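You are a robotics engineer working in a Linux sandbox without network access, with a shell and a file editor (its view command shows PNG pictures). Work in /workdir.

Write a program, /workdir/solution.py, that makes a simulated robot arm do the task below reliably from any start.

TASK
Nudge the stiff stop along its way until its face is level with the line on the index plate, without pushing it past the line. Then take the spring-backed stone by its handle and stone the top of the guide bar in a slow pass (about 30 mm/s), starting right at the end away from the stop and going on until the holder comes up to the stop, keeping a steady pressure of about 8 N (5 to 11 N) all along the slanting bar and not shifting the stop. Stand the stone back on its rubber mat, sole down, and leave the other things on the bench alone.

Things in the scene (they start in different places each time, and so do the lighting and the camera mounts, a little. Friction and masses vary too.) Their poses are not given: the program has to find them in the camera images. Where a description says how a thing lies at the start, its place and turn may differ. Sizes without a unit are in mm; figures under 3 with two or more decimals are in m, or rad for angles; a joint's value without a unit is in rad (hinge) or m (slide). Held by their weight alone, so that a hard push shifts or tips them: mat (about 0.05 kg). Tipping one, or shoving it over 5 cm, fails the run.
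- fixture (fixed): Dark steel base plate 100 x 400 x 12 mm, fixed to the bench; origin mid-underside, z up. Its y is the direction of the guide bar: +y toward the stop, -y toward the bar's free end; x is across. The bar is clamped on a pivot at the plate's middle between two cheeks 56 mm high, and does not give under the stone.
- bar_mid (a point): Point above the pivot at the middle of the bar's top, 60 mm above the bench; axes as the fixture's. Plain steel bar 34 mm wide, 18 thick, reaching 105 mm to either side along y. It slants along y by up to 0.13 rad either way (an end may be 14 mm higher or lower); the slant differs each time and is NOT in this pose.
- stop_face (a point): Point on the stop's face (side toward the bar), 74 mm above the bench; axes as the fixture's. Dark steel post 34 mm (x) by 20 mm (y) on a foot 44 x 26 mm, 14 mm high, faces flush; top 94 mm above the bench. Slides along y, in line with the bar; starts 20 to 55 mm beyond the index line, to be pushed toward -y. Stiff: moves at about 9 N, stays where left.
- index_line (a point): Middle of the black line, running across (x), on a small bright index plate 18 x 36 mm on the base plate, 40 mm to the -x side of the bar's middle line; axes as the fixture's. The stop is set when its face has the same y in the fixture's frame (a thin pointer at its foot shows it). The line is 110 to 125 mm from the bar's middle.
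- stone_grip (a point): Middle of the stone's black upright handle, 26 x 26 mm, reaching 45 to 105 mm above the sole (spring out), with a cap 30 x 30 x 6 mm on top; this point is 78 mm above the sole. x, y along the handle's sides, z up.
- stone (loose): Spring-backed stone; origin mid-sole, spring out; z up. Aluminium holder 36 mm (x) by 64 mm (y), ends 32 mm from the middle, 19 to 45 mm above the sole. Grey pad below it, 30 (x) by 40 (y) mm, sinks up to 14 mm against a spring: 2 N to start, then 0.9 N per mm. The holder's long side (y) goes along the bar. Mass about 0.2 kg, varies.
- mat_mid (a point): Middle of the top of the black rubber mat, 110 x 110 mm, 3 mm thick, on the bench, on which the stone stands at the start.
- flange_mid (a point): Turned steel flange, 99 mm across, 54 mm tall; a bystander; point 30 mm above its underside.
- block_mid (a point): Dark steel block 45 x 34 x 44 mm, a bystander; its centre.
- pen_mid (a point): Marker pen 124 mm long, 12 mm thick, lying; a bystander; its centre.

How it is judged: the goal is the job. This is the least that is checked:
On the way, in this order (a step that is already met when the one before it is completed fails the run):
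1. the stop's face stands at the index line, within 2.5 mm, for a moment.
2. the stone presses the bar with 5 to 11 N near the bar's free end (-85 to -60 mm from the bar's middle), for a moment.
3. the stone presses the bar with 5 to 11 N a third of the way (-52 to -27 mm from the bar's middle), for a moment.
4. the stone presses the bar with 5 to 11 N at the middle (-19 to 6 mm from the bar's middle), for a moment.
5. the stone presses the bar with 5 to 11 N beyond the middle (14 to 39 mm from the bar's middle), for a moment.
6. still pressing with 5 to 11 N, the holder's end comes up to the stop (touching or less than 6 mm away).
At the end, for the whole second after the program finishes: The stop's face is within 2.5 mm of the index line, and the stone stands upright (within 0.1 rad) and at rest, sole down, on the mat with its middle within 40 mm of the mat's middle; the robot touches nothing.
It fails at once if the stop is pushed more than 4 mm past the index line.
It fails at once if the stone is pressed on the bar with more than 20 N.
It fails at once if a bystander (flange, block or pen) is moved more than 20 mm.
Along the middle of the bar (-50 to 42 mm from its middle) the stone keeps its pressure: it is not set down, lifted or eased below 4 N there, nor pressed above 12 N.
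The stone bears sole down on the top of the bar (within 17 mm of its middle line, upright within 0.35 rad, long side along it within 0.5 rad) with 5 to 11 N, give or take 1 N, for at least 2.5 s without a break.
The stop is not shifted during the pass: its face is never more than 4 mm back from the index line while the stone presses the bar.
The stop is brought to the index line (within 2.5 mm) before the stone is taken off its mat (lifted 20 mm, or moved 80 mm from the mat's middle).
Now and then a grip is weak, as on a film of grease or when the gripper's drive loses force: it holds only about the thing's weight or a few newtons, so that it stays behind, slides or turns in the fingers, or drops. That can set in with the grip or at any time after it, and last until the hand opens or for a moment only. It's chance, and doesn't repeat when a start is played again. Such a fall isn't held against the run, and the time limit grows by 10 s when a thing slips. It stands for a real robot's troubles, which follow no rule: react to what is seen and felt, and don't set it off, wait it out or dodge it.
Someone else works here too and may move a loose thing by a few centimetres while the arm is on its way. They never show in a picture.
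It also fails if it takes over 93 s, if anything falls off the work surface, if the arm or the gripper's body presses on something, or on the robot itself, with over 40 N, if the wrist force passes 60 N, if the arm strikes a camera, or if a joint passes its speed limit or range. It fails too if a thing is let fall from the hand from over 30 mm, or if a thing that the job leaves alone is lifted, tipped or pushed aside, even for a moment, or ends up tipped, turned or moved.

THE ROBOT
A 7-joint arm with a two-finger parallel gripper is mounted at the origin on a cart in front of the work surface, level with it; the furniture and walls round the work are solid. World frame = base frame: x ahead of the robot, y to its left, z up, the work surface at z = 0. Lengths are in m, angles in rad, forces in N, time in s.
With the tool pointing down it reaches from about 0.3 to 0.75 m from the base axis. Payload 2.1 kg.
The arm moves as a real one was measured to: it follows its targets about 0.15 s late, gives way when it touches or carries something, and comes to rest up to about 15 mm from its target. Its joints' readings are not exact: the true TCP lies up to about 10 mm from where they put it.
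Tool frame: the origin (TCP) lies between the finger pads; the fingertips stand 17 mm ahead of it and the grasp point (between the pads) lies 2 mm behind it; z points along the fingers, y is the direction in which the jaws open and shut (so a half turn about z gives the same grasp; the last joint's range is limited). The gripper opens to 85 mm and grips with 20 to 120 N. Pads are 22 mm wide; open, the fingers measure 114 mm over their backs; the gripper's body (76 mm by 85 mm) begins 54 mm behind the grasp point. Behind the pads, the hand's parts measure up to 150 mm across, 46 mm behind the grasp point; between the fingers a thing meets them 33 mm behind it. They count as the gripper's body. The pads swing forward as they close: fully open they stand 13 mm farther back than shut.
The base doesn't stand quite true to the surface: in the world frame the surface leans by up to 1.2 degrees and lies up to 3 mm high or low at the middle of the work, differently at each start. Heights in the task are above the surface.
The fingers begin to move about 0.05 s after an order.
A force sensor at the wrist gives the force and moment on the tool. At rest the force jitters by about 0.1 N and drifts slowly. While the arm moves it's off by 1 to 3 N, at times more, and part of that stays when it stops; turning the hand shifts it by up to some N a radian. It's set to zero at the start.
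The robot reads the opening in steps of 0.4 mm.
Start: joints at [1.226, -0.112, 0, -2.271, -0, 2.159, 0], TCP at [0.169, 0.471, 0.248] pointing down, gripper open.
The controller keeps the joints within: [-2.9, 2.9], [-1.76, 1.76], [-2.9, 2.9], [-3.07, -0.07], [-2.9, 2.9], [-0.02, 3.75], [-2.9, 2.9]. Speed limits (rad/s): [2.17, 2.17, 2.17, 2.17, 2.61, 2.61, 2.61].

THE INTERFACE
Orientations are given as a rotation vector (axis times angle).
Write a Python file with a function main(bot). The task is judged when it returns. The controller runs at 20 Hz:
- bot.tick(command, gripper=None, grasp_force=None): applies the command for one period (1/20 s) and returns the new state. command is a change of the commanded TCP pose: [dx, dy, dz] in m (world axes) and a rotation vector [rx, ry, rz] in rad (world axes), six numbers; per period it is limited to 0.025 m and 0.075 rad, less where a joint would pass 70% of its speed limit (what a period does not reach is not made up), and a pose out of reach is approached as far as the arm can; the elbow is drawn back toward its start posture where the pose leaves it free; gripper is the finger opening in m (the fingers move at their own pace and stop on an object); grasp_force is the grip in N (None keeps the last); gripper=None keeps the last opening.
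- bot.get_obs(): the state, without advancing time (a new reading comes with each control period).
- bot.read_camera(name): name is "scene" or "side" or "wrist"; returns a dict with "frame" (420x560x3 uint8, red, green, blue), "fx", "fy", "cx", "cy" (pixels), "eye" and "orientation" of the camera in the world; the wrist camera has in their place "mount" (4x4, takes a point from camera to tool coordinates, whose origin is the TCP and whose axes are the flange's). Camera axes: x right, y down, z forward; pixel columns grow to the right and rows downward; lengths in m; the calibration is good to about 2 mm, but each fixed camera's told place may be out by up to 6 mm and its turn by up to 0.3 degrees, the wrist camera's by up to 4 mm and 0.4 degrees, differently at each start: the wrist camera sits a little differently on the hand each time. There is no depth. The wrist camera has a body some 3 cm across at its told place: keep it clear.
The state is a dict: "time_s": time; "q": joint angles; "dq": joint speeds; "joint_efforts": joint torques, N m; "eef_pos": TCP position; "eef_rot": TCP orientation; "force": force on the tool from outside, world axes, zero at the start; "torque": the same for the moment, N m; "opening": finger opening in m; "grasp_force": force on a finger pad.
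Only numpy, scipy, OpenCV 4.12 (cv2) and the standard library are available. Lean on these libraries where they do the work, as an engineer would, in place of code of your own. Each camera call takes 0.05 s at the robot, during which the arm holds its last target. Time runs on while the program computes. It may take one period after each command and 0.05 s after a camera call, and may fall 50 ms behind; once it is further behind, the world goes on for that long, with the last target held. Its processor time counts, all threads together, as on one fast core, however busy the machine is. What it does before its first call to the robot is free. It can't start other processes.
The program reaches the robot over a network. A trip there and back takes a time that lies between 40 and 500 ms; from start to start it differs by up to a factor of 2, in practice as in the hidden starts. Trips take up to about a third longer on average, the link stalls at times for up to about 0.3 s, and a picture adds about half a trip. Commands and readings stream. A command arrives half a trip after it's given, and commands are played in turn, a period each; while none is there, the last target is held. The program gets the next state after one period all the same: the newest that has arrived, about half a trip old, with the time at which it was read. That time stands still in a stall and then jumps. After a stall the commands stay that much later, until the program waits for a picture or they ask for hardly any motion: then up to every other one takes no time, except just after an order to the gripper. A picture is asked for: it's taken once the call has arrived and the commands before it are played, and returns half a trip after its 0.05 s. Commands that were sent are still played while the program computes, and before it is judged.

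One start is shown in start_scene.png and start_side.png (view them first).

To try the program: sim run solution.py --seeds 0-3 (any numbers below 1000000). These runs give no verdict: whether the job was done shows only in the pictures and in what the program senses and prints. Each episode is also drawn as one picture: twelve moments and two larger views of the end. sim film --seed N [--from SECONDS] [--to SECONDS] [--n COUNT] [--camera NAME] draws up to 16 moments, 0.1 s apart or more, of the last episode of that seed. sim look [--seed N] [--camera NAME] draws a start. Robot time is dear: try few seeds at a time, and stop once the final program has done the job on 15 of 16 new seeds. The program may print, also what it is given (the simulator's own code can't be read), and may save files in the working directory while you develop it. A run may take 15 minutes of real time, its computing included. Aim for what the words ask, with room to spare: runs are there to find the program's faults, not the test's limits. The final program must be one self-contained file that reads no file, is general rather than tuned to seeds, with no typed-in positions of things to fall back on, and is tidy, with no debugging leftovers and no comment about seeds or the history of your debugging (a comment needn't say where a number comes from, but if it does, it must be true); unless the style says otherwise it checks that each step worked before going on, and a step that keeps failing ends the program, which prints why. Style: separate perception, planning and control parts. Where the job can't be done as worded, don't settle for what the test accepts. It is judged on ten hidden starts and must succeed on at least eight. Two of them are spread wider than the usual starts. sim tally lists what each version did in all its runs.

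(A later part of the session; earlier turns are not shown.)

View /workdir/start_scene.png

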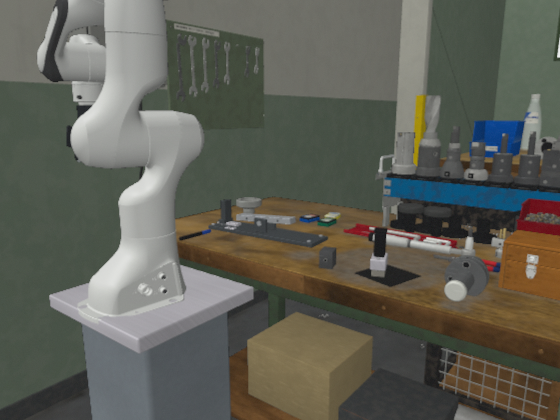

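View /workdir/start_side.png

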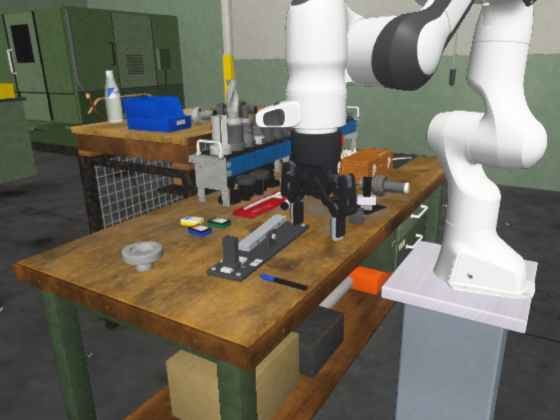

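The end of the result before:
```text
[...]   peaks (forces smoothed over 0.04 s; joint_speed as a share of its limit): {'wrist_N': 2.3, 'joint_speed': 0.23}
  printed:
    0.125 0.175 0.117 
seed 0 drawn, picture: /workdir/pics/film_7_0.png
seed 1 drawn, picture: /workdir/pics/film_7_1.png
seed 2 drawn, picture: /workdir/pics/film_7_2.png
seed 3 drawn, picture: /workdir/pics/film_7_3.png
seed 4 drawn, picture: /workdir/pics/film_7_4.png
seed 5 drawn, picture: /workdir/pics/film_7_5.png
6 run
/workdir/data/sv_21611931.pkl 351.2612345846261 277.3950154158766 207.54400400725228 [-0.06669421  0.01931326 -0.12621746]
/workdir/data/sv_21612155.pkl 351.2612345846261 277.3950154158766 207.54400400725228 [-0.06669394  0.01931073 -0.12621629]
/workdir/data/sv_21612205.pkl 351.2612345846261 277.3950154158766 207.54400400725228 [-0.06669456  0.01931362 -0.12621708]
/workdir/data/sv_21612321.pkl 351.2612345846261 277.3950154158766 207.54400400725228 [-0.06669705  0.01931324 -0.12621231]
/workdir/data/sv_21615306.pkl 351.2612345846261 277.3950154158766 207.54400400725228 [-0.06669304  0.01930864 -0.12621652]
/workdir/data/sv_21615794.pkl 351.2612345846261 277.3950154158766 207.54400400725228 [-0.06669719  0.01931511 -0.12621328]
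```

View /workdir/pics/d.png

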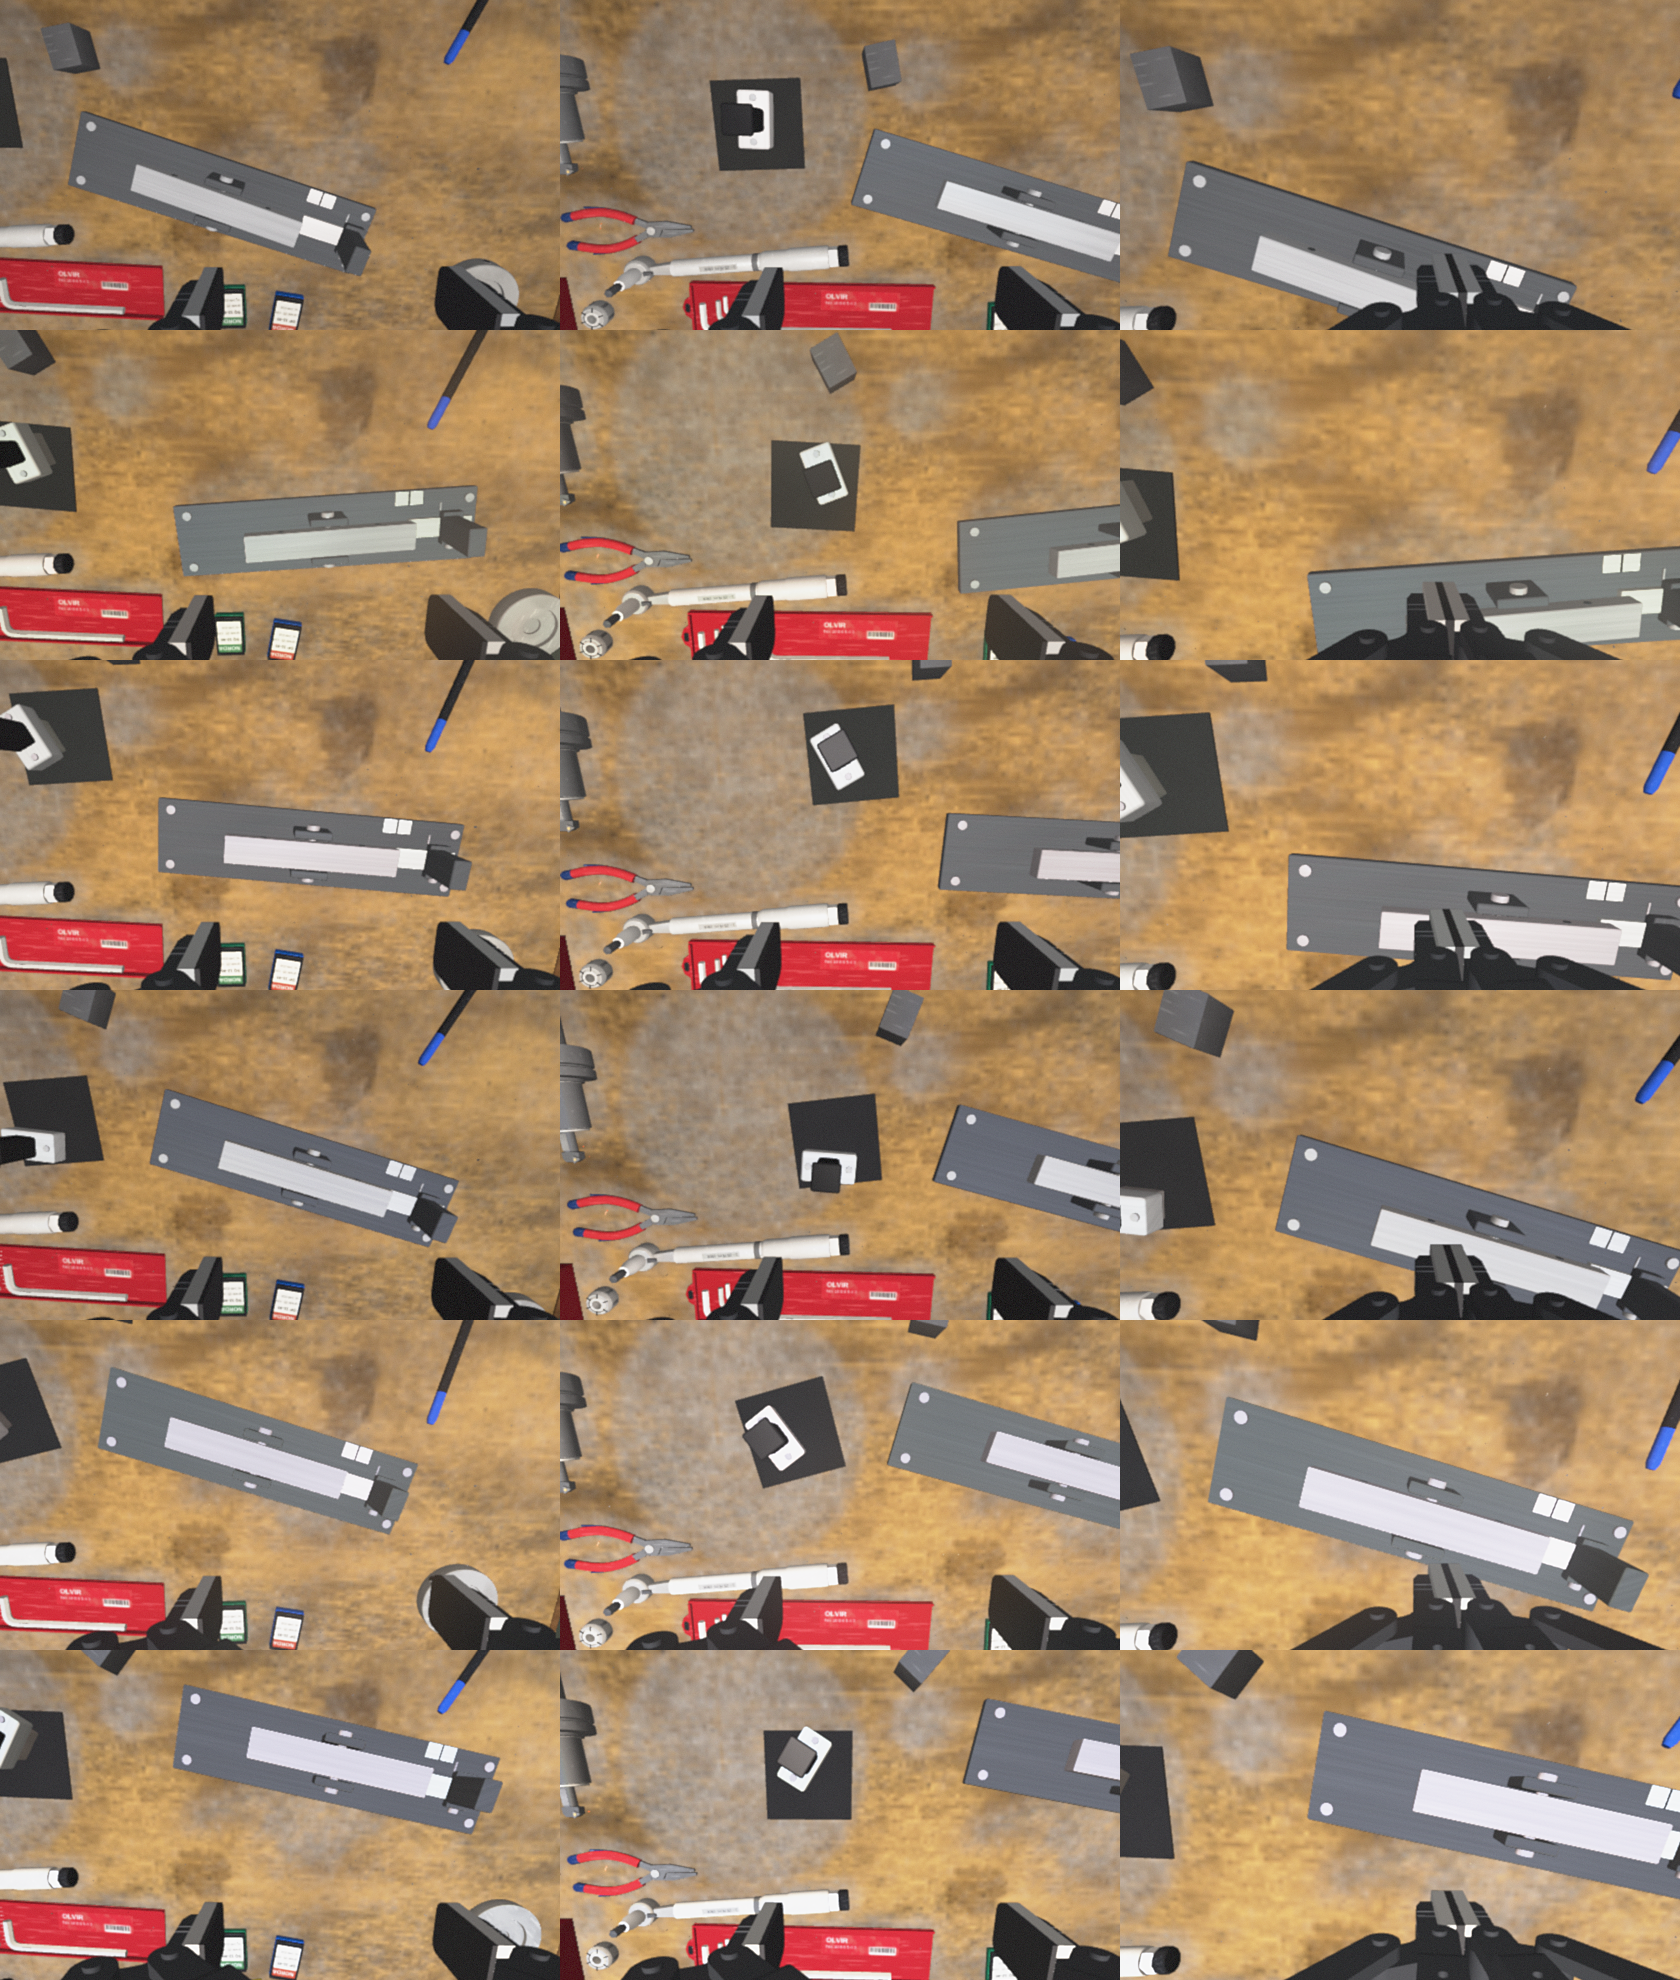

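```bash
cd /workdir; python3 - <<'E'
import pickle,glob,cv2,numpy as np
S=[pickle.load(open(f,'rb'))[0] for f in sorted(glob.glob('/workdir/data/sv_*'))]
def crop(i,k,x,y,w=130,h=110): return cv2.resize(S[i][k][1]['frame'][y:y+h,x:x+w,::-1],None,fx=4,fy=4,interpolation=cv2.INTER_CUBIC)
rows=[[crop(4,2,400,170),crop(1,2,265,230),crop(5,2,270,220)],[crop(0,1,130,70),crop(3,1,210,100),crop(5,1,190,65)],[crop(1,2,330,210),crop(3,2,0,150),crop(0,2,280,230)]]
cv2.imwrite('/workdir/pics/d.png',np.vstack([np.hstack(r) for r in rows]))
E
```

View /workdir/pics/d.png

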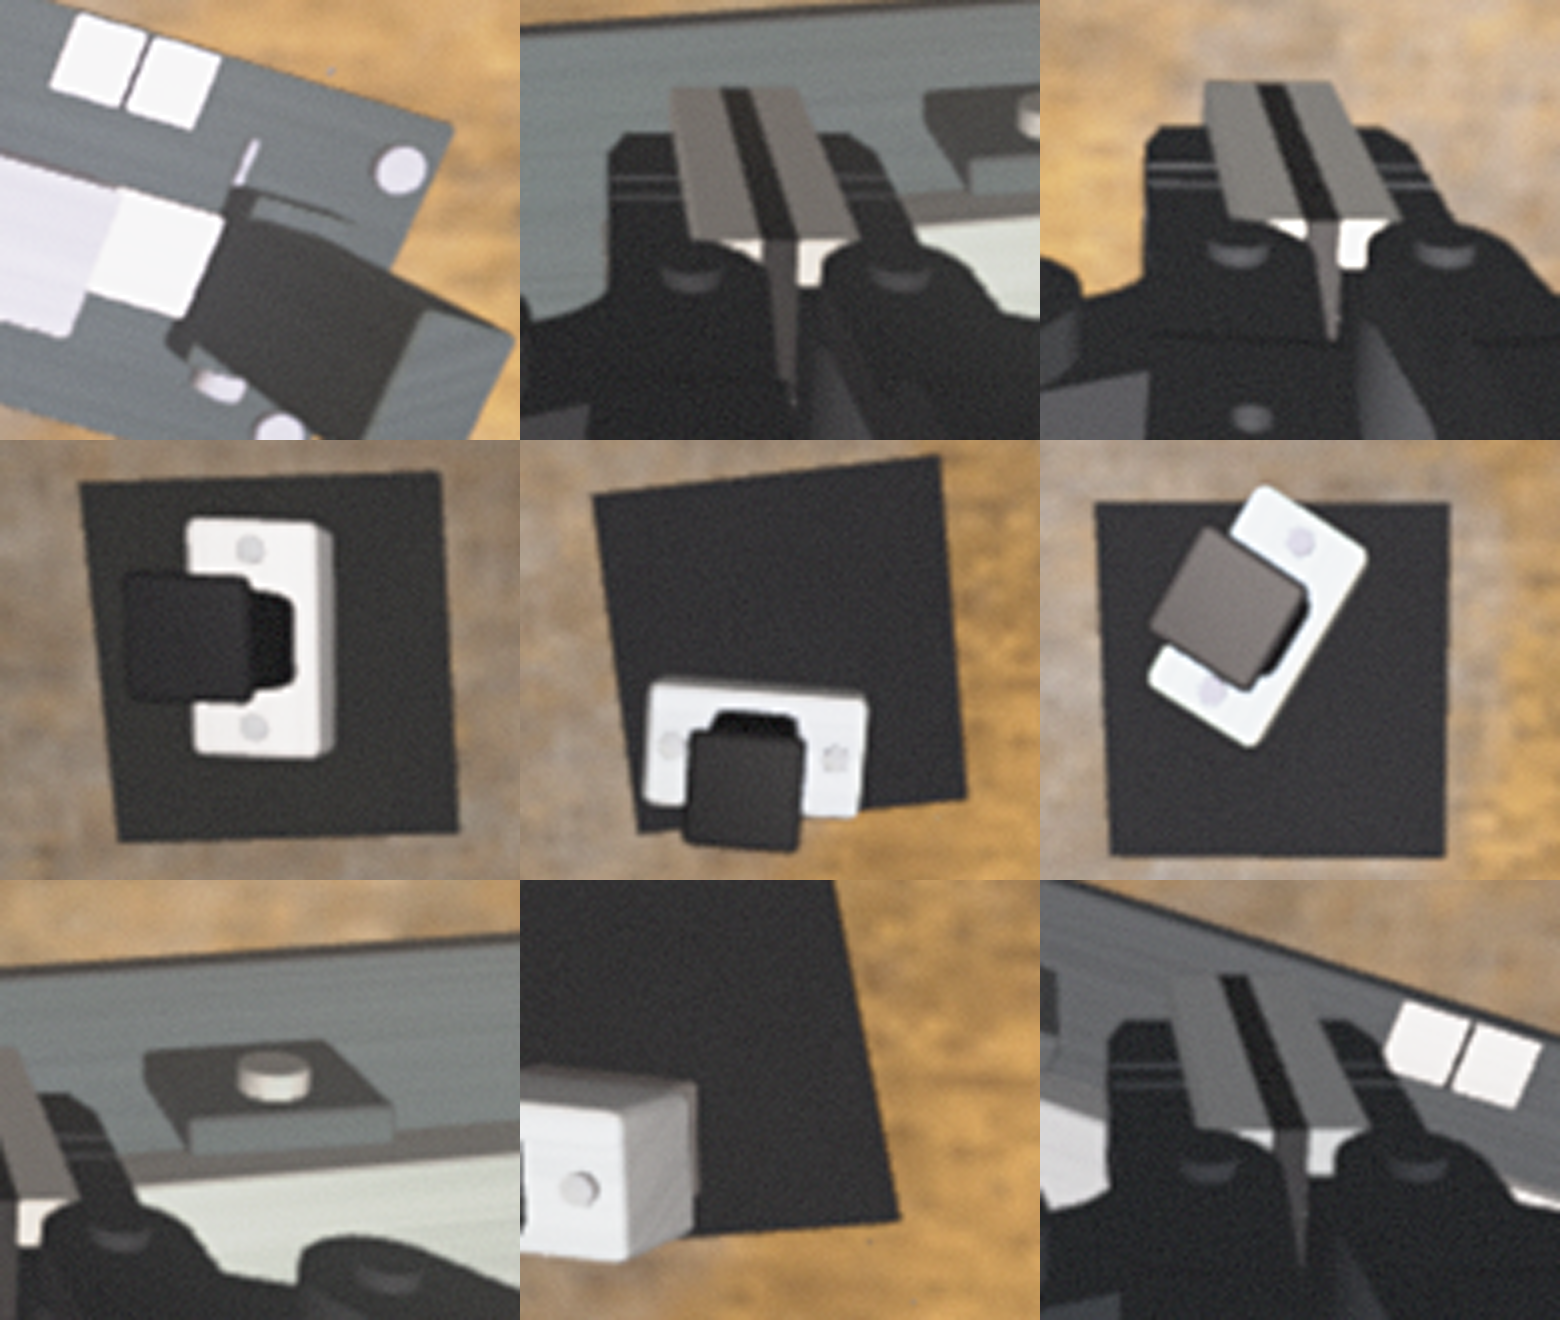

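```bash
cd /workdir; cat > dev/a_head.py <<'E'
"""Set the stop to the index line, stone the guide bar, and stand the stone back on its mat.

Parts: geometry (sizes and poses), perception (wrist-camera model fitting), planning (where the
hand has to be), control (moving and feeling), and the job that strings them together.
Lengths are in m, angles in rad, forces in N; poses are 4x4 matrices.
"""
from collections import deque, namedtuple

import cv2
import numpy as np
from scipy.ndimage import gaussian_filter1d, map_coordinates
from scipy.optimize import least_squares
from scipy.spatial.transform import Rotation

cv2.setNumThreads(1)


class Failure(Exception):
    """A step that cannot be done; the message says why."""


# ======================================================================================
# Geometry
# ======================================================================================

PLATE_TOP = 0.012
BAR_TOP, BAR_HALF, BAR_THICK = 0.060, 0.105, 0.018
INDEX_X, INDEX_TOP = -0.040, 0.013
POST_TOP, POST_THICK = 0.094, 0.020
POINTER_HEIGHT = 0.015
MAT_SIDE, MAT_THICK = 0.110, 0.003
HOLDER_HALF, HOLDER_BOTTOM, HOLDER_TOP = 0.032, 0.019, 0.045
PAD_HALF = 0.020
HANDLE_WIDTH, GRIP_HEIGHT, CAP_TOP = 0.026, 0.078, 0.111
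SPRING_PRELOAD, SPRING_RATE = 2.0, 900.0
FINGERTIP, GRASP_POINT = 0.017, -0.002  # along the tool's z


def pose(position=(0, 0, 0), rotvec=(0, 0, 0)):
    matrix = np.eye(4)
    matrix[:3, :3] = cv2.Rodrigues(np.array(rotvec, float))[0]
    matrix[:3, 3] = position
    return matrix


def shift(x=0.0, y=0.0, z=0.0):
    matrix = np.eye(4)
    matrix[:3, 3] = x, y, z
    return matrix


def turn(yaw):
    return pose(rotvec=(0, 0, yaw))


def apply(matrix, points):
    return np.asarray(points) @ matrix[:3, :3].T + matrix[:3, 3]


def yaw_of(matrix):
    return np.arctan2(matrix[1, 0], matrix[0, 0])


def tilt_of(matrix):
    return np.arccos(np.clip(matrix[2, 2], -1, 1))


def offset(target, origin):
    """Translation and rotation vector, in world axes, that take origin to target."""
    spin = Rotation.from_matrix(target[:3, :3] @ origin[:3, :3].T).as_rotvec()
    return np.r_[target[:3, 3] - origin[:3, 3], spin]


def displaced(origin, change):
    """The inverse of offset."""
    matrix = pose(origin[:3, 3] + change[:3], change[3:])
    matrix[:3, :3] = matrix[:3, :3] @ origin[:3, :3]
    return matrix


inv = np.linalg.inv
DOWN = pose(rotvec=(np.pi, 0, 0))

E
cat > dev/b_perc.py <<'E'

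# ======================================================================================
# Perception
# ======================================================================================

RED, BLUE = 0, 2  # the wooden bench is bright in red and dark in blue

# A box of a model. `edges` says which of its edges show: "top", "outline", or None when it only
# hides other parts. `sign` is +1 where it is brighter than its surroundings in `channel`.
Part = namedtuple("Part", "pose size edges channel sign", defaults=(None, BLUE, 1))
Fit = namedtuple("Fit", "values support")


def box(frame, size, top, *look, x=0.0, y=0.0):
    return Part(frame @ shift(x, y, top - size[2] / 2), np.array(size), *look)


def hand_parts(hand, opening):
    """Rough boxes round the fingers, their links and the gripper's body."""
    parts = [box(hand, (0.046, 0.150, 0.040), -0.028), box(hand, (0.080, 0.090, 0.060), -0.056)]
    for side in (-1, 1):
        parts.append(box(hand, (0.026, 0.013, 0.050), 0.019, y=side * (opening / 2 + 0.004)))
        parts.append(box(hand, (0.032, 0.020, 0.040), 0.006, y=side * (opening / 2 + 0.008)))
        parts.append(box(hand, (0.044, 0.040, 0.030), -0.008, y=side * (opening / 2 + 0.014)))
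    return parts


class View:
    """A wrist picture together with where it was taken from."""

    def __init__(self, picture, hand, opening, mount_error):
        self.image = cv2.GaussianBlur(picture["frame"].astype(np.float32), (0, 0), 0.7)
        self.focal = np.array([picture["fx"], picture["fy"]])
        self.centre = np.array([picture["cx"], picture["cy"]])
        self.hand = hand
        camera = hand @ shift(*mount_error) @ picture["mount"]
        self.eye, self.to_camera = camera[:3, 3], inv(camera)
        self.blockers = hand_parts(hand, opening)

    def project(self, points):
        seen = apply(self.to_camera, points)
        return seen[..., :2] / np.maximum(seen[..., 2:], 1e-3) * self.focal + self.centre

    def sample(self, pixels, channel):
        return map_coordinates(self.image[..., channel], [pixels[..., 1], pixels[..., 0]],
                               order=1, mode="nearest")

    def shows(self, points, blockers):
        """Which of the points are inside the picture and behind none of the boxes."""
        pixels = self.project(points)
        clear = np.all((pixels > 3) & (pixels < np.array(self.image.shape[1::-1]) - 4), axis=-1)
        for part in blockers:
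            to_part = inv(part.pose)
            eye = apply(to_part, self.eye)
            rays = apply(to_part, points) - eye + 1e-12
            low, high = (-part.size / 2 - eye) / rays, (part.size / 2 - eye) / rays
            enter, leave = np.minimum(low, high).max(-1), np.maximum(low, high).min(-1)
            clear &= ~((enter < leave) & (enter < 0.99) & (leave > 0))
        return clear

    def plan_view(self, channel, height, middle, reach, cell):
        """The picture laid out on a level plane (NaN where unseen), and each cell's x and y."""
        xs, ys = (middle[i] + np.arange(-reach[i], reach[i], cell) for i in (0, 1))
        grid = np.stack(np.broadcast_arrays(xs[None, :], ys[:, None], height), -1)
        plan = self.sample(self.project(grid), channel)
        coarse = self.shows(grid[::3, ::3], self.blockers)
        plan[~np.kron(coarse, np.ones((3, 3), bool))[:len(ys), :len(xs)]] = np.nan
        return plan, grid


def edge_samples(part, eye):
    """Points along a part's showing edges and the edges' directions, in the part's own frame."""
    half = part.size / 2
    eye = apply(inv(part.pose), eye)
    points, directions = [np.empty((0, 3))], [np.empty((0, 3))]
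    for along, a, b in ((0, 1, 2), (1, 0, 2), (2, 0, 1)):
        for side_a in (-1, 1):
            for side_b in (-1, 1):
                if part.edges == "top":
                    wanted = b == 2 and side_b == 1
                else:
                    wanted = (side_a * eye[a] > half[a]) != (side_b * eye[b] > half[b])
                if wanted and half[along] > 0.004:
                    count = int(np.clip(part.size[along] / 0.002, 4, 40))
                    run = np.zeros((count, 3))
                    run[:, along] = np.linspace(-1, 1, count) * (half[along] - 0.003)
                    run[:, a], run[:, b] = side_a * half[a], side_b * half[b]
                    points.append(run)
                    directions.append(np.tile(np.eye(3)[along], (count, 1)))
    return np.vstack(points), np.vstack(directions)


def match_edges(view, part, blockers, reach):
    """Looks across each visible edge of a part, `reach` pixels either way, for its image edge."""
    local, directions = edge_samples(part, view.eye)
    clear = view.shows(apply(part.pose, local), blockers)
    local, directions = local[clear], directions[clear]
    pixels = view.project(apply(part.pose, local))
    tangent = view.project(apply(part.pose, local + 1e-3 * directions)) - pixels
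    normal = tangent[:, ::-1] * (1, -1) / np.linalg.norm(tangent, axis=1, keepdims=True)
    middle = view.project(apply(part.pose, (0, 0, part.size[2] / 2 * (part.edges == "top"))))
    normal *= np.sign(np.sum(normal * (pixels - middle), axis=1, keepdims=True))
    steps = np.arange(-reach - 1, reach + 1.01, 0.5)
    profile = view.sample(pixels[:, None] + steps[:, None] * normal[:, None], part.channel)
    contrast = part.sign * (profile[:, :-2] - profile[:, 2:])
    best = np.argmax(contrast[:, 1:-1], axis=1) + 1
    before, peak, after = (contrast[np.arange(len(best)), best + k] for k in (-1, 0, 1))
    found = (peak > 6) & (peak >= before) & (peak >= after)
    across = steps[best + 1] + 0.25 * (before - after) / np.minimum(before - 2 * peak + after, -1e-6)
    edge = pixels + across[:, None] * normal
    return local[found], edge[found], normal[found], len(local)


def fit_model(view, model, start, spread, reaches=(8, 4, 2), behind_hand=True):
    """Adjusts the values of `model(values) -> parts` until the parts' edges lie on the picture's.

    `spread` is how far each value is expected to be from `start`. The result's `support` is, for
    each part with edges, the share of its visible edge points that the picture confirms.
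    """
    start, spread = np.array(start, float), np.array(spread, float)
    scaled = np.zeros(len(start))
    for reach in reaches:
        parts = model(start + scaled * spread)
        blockers = parts + (view.blockers if behind_hand else [])
        matches = {i: match_edges(view, part, [b for b in blockers if b is not part], reach)
                   for i, part in enumerate(parts) if part.edges}

        def misses(scaled):
            moved = model(start + scaled * spread)
            return [np.sum((view.project(apply(moved[i].pose, local)) - edge) * normal, axis=1)
                    for i, (local, edge, normal, _) in matches.items()]

        scaled = least_squares(lambda s: np.concatenate(misses(s) + [0.7 * s]), scaled,
                               loss="cauchy", f_scale=reach / 4, max_nfev=6).x
    support = [np.sum(np.abs(miss) < 1.0) / max(match[3], 12)
               for miss, match in zip(misses(scaled), matches.values())]
    return Fit(start + scaled * spread, np.array(support))


def best_rectangle(mask, grid, size, hole, rim, yaws):
    """The pose and score (up to 1) of the rectangle best filled by the mask and clear round it.

    A rectangle `hole` in its middle is ignored; unseen cells (NaN) count neither way.
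    """
    cell = grid[0, 1, 0] - grid[0, 0, 0]
    votes = np.nan_to_num(2 * mask - 1).astype(np.float32)
    radius = int((np.hypot(*size) / 2 + rim) / cell) + 1
    x, y = np.meshgrid(*[np.arange(-radius, radius + 1) * cell] * 2)
    best = (-1.0, None)
    for yaw in yaws:
        u, v = np.abs(x * np.cos(yaw) + y * np.sin(yaw)), np.abs(y * np.cos(yaw) - x * np.sin(yaw))
        inside = (u < size[0] / 2) & (v < size[1] / 2)
        around = (u < size[0] / 2 + rim) & (v < size[1] / 2 + rim) & ~inside
        inside &= (u >= hole[0] / 2) | (v >= hole[1] / 2)
        kernel = (inside / inside.sum() - around / around.sum()).astype(np.float32) / 2
        scores = cv2.filter2D(votes, -1, kernel, borderType=cv2.BORDER_CONSTANT)
        _, score, _, (column, row) = cv2.minMaxLoc(scores)
        if score > best[0]:
            best = (score, pose((*grid[row, column, :2], 0), (0, 0, yaw)))
    return best[::-1]


def soft_step(values, low, high):
    return np.clip((values - low) / (high - low), 0, 1)


def measure_mount(view):
    """The error of the camera's told place on the hand, from the pads of the shut fingers."""
    def model(error):
        face = view.hand @ shift(*-error) @ shift(x=-0.011, z=FINGERTIP - 0.01875) @ pose(rotvec=(0, -np.pi / 2, 0))
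        return [box(face, (0.0375, 0.0027, 0.0), 0.0, "top", RED, -1)]

    return model


class Fixture(namedtuple("Fixture", "pose slant line face")):
    """The fixture's pose, the bar's slant, and the y of the index line and of the stop's face."""

    @property
    def bar(self):
        """Frame on the middle of the bar's top, y along the bar."""
        return self.pose @ pose((0, 0, BAR_TOP), (self.slant, 0, 0))

    def parts(self):
        return [box(self.pose, (0.100, 0.400, PLATE_TOP), PLATE_TOP, "outline", RED, -1),
                box(self.bar, (0.034, 2 * BAR_HALF, BAR_THICK), 0.0, "top"),
                box(self.pose, (0.018, 0.036, 0.001), INDEX_TOP, "top", x=INDEX_X, y=self.line),
                box(self.pose, (0.038, 0.026, POST_TOP), POST_TOP + 0.002, y=self.face + 0.010)]


def strip_profile(view, frame, x_range, height, ys):
    """Brightness along y of a strip in the fixture's frame, averaged across x."""
    xs = np.linspace(*x_range, 9)
    points = np.stack(np.broadcast_arrays(xs[:, None], ys[None, :], height), -1)
    return view.sample(view.project(apply(frame, points)), BLUE).mean(0)


def read_line(view, frame):
    """The y of the index plate's middle, and its contrast with the base plate."""
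    ys = np.arange(0.070, 0.165, 0.0005)
    profile = strip_profile(view, frame, (-0.045, -0.035), INDEX_TOP, ys)
    kernel = np.r_[np.full(16, -1 / 32), np.full(72, 1 / 72), np.full(16, -1 / 32)]
    contrast = np.convolve(profile, kernel, "valid")
    return ys[np.argmax(contrast)] + 0.0005 * (len(kernel) - 1) / 2, contrast.max()


def read_pointer(view, frame, low, high):
    """The y of the stop's pointer between two bounds, or None where it does not show."""
    step, flank = 0.0001, 28
    ys = np.arange(low - flank * step, high + flank * step, step)
    profile = gaussian_filter1d(strip_profile(view, frame, (-0.029, -0.0245), POINTER_HEIGHT, ys), 5)
    ridge = profile[flank:-flank] - np.maximum(profile[:-2 * flank], profile[2 * flank:])
    if ridge.max() < 12:
        return None
    peak = flank + np.argmax(ridge)
    near = slice(peak - flank, peak + flank)
    weights = np.maximum(profile[near] - (profile[peak] - ridge.max() / 2), 0)
    return np.average(ys[near], weights=weights)


def refine_fixture(view, guess, rough=False):
    """The fixture as this view shows it, starting from a guess; None if the picture disagrees."""
    def fixture(values):
        return Fixture(displaced(guess.pose, values[:6]), values[6], values[7], guess.face)

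    spread = [0.005, 0.005, 0.005, 0.01, 0.01, 0.02] + ([0.1, 0.005] if rough else [0.004, 0.0005])
    fit = fit_model(view, lambda values: fixture(values).parts(), [0] * 6 + [guess.slant, guess.line],
                    spread, (10, 6, 3, 2) if rough else (8, 4, 2))
    DEBUG.append((view, fixture(fit.values).parts(), fit))
    return fixture(fit.values) if fit.support[0] > 0.5 and fit.support[1] > 0.4 else None


def find_fixture(view):
    plan, grid = view.plan_view(RED, PLATE_TOP, view.eye[:2] + (0.04, 0), (0.24, 0.42), 0.004)
    bench = np.nanmedian(plan)
    frame, score = best_rectangle(soft_step(plan, 0.85 * bench, 0.68 * bench), grid, (0.100, 0.400),
                                  (0.050, 0.340), 0.016, np.radians(np.arange(-90, 90, 3)))
    print('fixture score',score)
    if score < 0.4:
        return None
    frame = max((frame, frame @ turn(np.pi)), key=lambda f: read_line(view, f)[1])
    line = read_line(view, frame)[0]
    return refine_fixture(view, Fixture(frame, 0.0, line, line + 0.038), rough=True)


def stone_parts(frame, edges="top"):
    return [box(frame, (0.036, 2 * HOLDER_HALF, HOLDER_TOP - HOLDER_BOTTOM), HOLDER_TOP, edges),
            box(frame, (0.029, 0.029, 0.060), 0.105),
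            box(frame, (0.033, 0.033, 0.007), CAP_TOP)]


def find_mat(view, bench, near=None, stone=None):
    """The pose of the mat's top on the plane `bench`, searched in the whole view or near a pose."""
    middle, reach = (view.eye[:2] + (0.04, 0), (0.24, 0.39)) if near is None else (near[:2, 3], (0.15, 0.15))
    height = bench_height(bench, middle) + MAT_THICK
    plan, grid = view.plan_view(RED, height, middle, reach, 0.003)
    level = np.nanpercentile(plan, 65)
    frame, score = best_rectangle(soft_step(plan, 0.62 * level, 0.48 * level), grid, (MAT_SIDE, MAT_SIDE),
                                  (0.070, 0.070), 0.015, np.radians(np.arange(-45, 45, 6)))
    print('mat score',score)
    if score < 0.45:
        return None
    frame = shift(z=height) @ frame

    def model(values):
        top = displaced(frame, np.r_[values[:3], 0, 0, values[3]])
        return [box(top, (MAT_SIDE, MAT_SIDE, MAT_THICK), 0.0, "outline", RED, -1)]

    fit = fit_model(view, model, np.zeros(4), (0.005, 0.005, 0.005, 0.1))
    DEBUG.append((view, model(fit.values), fit))
    return displaced(frame, np.r_[fit.values[:3], 0, 0, fit.values[3]]) if fit.support[0] > 0.45 else None


def bench_height(bench, xy):
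    return bench[2, 3] - bench[:2, 2] @ (np.asarray(xy) - bench[:2, 3]) / bench[2, 2]


def find_stone(view, near, reach=0.10):
    """The pose of the stone standing near the given point of its support, or None."""
    plan, grid = view.plan_view(BLUE, near[2] + HOLDER_TOP, near[:2], (reach, reach), 0.0015)
    bright = np.nanpercentile(plan, 99)
    frame, score = best_rectangle(soft_step(plan, 0.72 * bright, 0.88 * bright), grid, (0.036, 0.064),
                                  (0.040, 0.030), 0.008, np.radians(np.arange(-90, 90, 6)))
    print('stone score',score)
    if score < 0.45:
        return None
    frame = shift(z=near[2]) @ frame

    def stone(values):
        return displaced(frame, np.r_[values[:3], 0, 0, values[3]])

    fit = fit_model(view, lambda values: stone_parts(stone(values)), np.zeros(4), (0.005, 0.005, 0.001, 0.1), (6, 3, 2))
    DEBUG.append((view, stone_parts(stone(fit.values)), fit))
    return stone(fit.values) if fit.support[0] > 0.6 else None
DEBUG=[]
E
cat > dev/viz.py <<'E'
import numpy as np,cv2
def draw(S,view,parts,scale=2,allp=False):
    im=cv2.resize(view.image[:,:,::-1].astype(np.uint8),None,fx=scale,fy=scale,interpolation=cv2.INTER_CUBIC)
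    for p in parts:
        if p.edges or allp:
            l,_=S.edge_samples(p,view.eye); P=S.apply(p.pose,l); ok=view.shows(P,[b for b in parts+view.blockers if b is not p])
            for (u,v),k in zip(view.project(P),ok):
                if abs(u)<3000 and abs(v)<3000: cv2.circle(im,(int((u+.5)*scale*16-8),int((v+.5)*scale*16-8)),14,((0,255,0) if k else (0,0,255)) if p.edges else (255,255,0),-1,cv2.LINE_AA,4)
    return im
def tile(ims,n,path):
    ims=list(ims)
    while len(ims)%n: ims.append(ims[0]*0)
    cv2.imwrite(path,np.vstack([np.hstack(ims[i:i+n]) for i in range(0,len(ims),n)]))
E
cat > dev/t1.py <<'E'
import pickle,glob,time,types,numpy as np,cv2
from viz import *
np.set_printoptions(precision=4,suppress=True,linewidth=200)
S=types.ModuleType('S'); exec(open('dev/a_head.py').read()+open('dev/b_perc.py').read(),S.__dict__)
ims=[]
for f in sorted(glob.glob('data/sv_*')):
    sh,_=pickle.load(open(f,'rb'))
    V=[S.View(c,S.pose(o['eef_pos'],o['eef_rot']),o['opening'],np.zeros(3)) for n,c,o in sh]
    t=time.time(); fx=S.find_fixture(V[0]); print(f,time.time()-t)
    for v in V:
        t=time.time(); g=S.refine_fixture(v,fx,True); fit=S.DEBUG[-1][2]
        print(S.offset(g.pose,np.eye(4)) if g else None,fit.values[6:],fit.support,S.read_pointer(v,g.pose,g.line+.015,g.line+.06) if g else 0,round(time.time()-t,2))
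    ims.append(draw(S,*S.DEBUG[-1][:2],1)[:330])
    t=time.time(); m=S.find_mat(V[1],fx.pose); print(S.offset(m,np.eye(4)),S.DEBUG[-1][2].support,S.bench_height(fx.pose,m[:2,3]),time.time()-t)
    t=time.time(); s=S.find_stone(V[1],m[:3,3]); print(None if s is None else S.offset(s,np.eye(4)),S.DEBUG[-1][2].support,time.time()-t)
    ims.append(draw(S,V[1],S.DEBUG[-1][1]+S.DEBUG[-2][1],1)[:330])
    ims.append(draw(S,V[0],fx.parts()+V[0].blockers,1,True)[:330])
tile(ims,3,'pics/d.png')
E
OMP_NUM_THREADS=1 python3 dev/t1.py
```

View /workdir/pics/d.png

```text
fixture score 0.5482720732688904
data/sv_21611931.pkl 0.7687561511993408
[ 0.5837  0.0045  0.0089  0.0187 -0.0245 -0.2994] [0.0866 0.1253] [0.985  0.9358 1.    ] 0.16698600144511383 0.1
[ 0.5816 -0.0002  0.0055  0.0118 -0.0185 -0.2996] [0.1118 0.1225] [0.9802 1.     1.    ] None 0.1
[ 0.5827  0.0046  0.007   0.0129 -0.0241 -0.2946] [0.0928 0.1253] [1. 1. 0.] 0.16971719498934204 0.13
mat score 0.8700422644615173
[ 0.4699 -0.3207  0.0069  0.      0.      0.0157] [1.] 0.0010755211659089561 0.10870051383972168
stone score 0.7955665588378906
[ 0.4626 -0.3161  0.004  -0.     -0.     -1.6176] [1.] 0.11967897415161133
fixture score 0.5568303465843201
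data/sv_21612155.pkl 0.4014439582824707
[ 0.5895  0.1427  0.0035 -0.0114 -0.0024  0.0892] [-0.0417  0.1109] [0.9929 0.9211 1.    ] 0.15197070870662835 0.16
[ 0.5882  0.1382 -0.0042 -0.0138 -0.0041  0.0907] [-0.0594  0.1109] [1. 1. 0.] None 0.2
None [-0.0411  0.1111] [1.     0.     0.9815] 0 0.24
mat score 0.7992337942123413
[ 0.5097 -0.2521  0.0077  0.      0.     -0.0647] [0.9812] 0.007579827285148853 0.2865102291107178
stone score 0.689736545085907
[ 0.4903 -0.2373  0.0022  0.      0.     -1.22  ] [1.] 0.21461701393127441
fixture score 0.7269673943519592
data/sv_21612205.pkl 0.5329256057739258
[ 0.5708  0.1189  0.0043 -0.0013 -0.0386 -0.0657] [-0.0162  0.1123] [1.     0.8947 1.    ] 0.15606121003329368 0.12
[ 0.5689  0.1139  0.0002 -0.0028 -0.0341 -0.0634] [-0.0167  0.1123] [1. 1. 0.] None 0.11
None [-0.0155  0.1081] [1. 0. 1.] 0 0.15
mat score 0.8497173190116882
[ 0.4362 -0.2036 -0.0004  0.      0.      0.0793] [1.] -9.95566201585146e-05 0.1486217975616455
stone score 0.6712574362754822
[ 0.439  -0.2214 -0.0028  0.      0.     -1.0605] [1.] 0.12917661666870117
fixture score 0.7193960547447205
data/sv_21612321.pkl 0.40416693687438965
[ 0.562   0.1129  0.0039  0.0121 -0.0185 -0.2746] [-0.0115  0.1207] [0.9928 0.9035 1.    ] 0.15468521419303446 0.11
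[ 0.5617  0.1076  0.0015  0.0125 -0.0205 -0.2733] [-0.0198  0.1207] [1.     0.9811 0.    ] None 0.13
[ 0.5603  0.1127  0.0043  0.0075 -0.021  -0.2701] [-0.0123  0.1212] [0.9878 1.     1.    ] 0.15647168547796764 0.13
mat score 0.7474167943000793
[ 0.5049 -0.2246  0.0003  0.      0.      0.097 ] [0.8625] -0.000419404362468445 0.13939404487609863
stone score 0.7777426242828369
[ 0.5302 -0.2328 -0.0005  0.      0.     -0.0874] [1.] 0.11066412925720215
fixture score 0.8529905080795288
data/sv_21615306.pkl 0.39911317825317383
[ 0.5029  0.0523  0.0022 -0.0039 -0.0091 -0.2719] [-0.0107  0.1188] [0.9714 0.8684 1.    ] 0.15169809081269217 0.12
[ 0.5006  0.0468 -0.0003 -0.0081 -0.0126 -0.2732] [-0.0301  0.1188] [1.     0.9867 0.    ] None 0.09
[ 0.5005  0.053   0.0028 -0.0073 -0.0072 -0.2684] [-0.0168  0.1187] [0.9921 0.8824 0.8519] 0.15268319319715953 0.11
mat score 0.8914401531219482
[ 0.4566 -0.2779  0.0071  0.      0.      0.2503] [0.9688] 0.0033512900641998154 0.1149446964263916
stone score 0.7211215496063232
[ 0.4614 -0.2894  0.0111  0.      0.     -0.9404] [1.] 0.14084863662719727
fixture score 0.775170087814331
data/sv_21615794.pkl 0.31501030921936035
[ 0.4723  0.1474  0.0013  0.0167 -0.0199 -0.1926] [-0.0111  0.1259] [0.9859 0.8596 1.    ] 0.14848310239848492 0.09
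[ 0.4723  0.1424 -0.0011  0.0142 -0.0221 -0.1948] [-0.0084  0.1258] [1. 1. 0.] None 0.09
[ 0.4702  0.1473  0.002   0.0134 -0.0186 -0.1888] [-0.0122  0.1256] [0.9907 0.8596 1.    ] None 0.12
mat score 0.7890758514404297
[ 0.4715 -0.2588 -0.0022  0.      0.     -0.0174] [0.9625] -0.004653344860250731 0.1521000862121582
stone score 0.7714534401893616
[ 0.4518 -0.259   0.0005  0.      0.      0.9944] [1.] 0.14655518531799316
```

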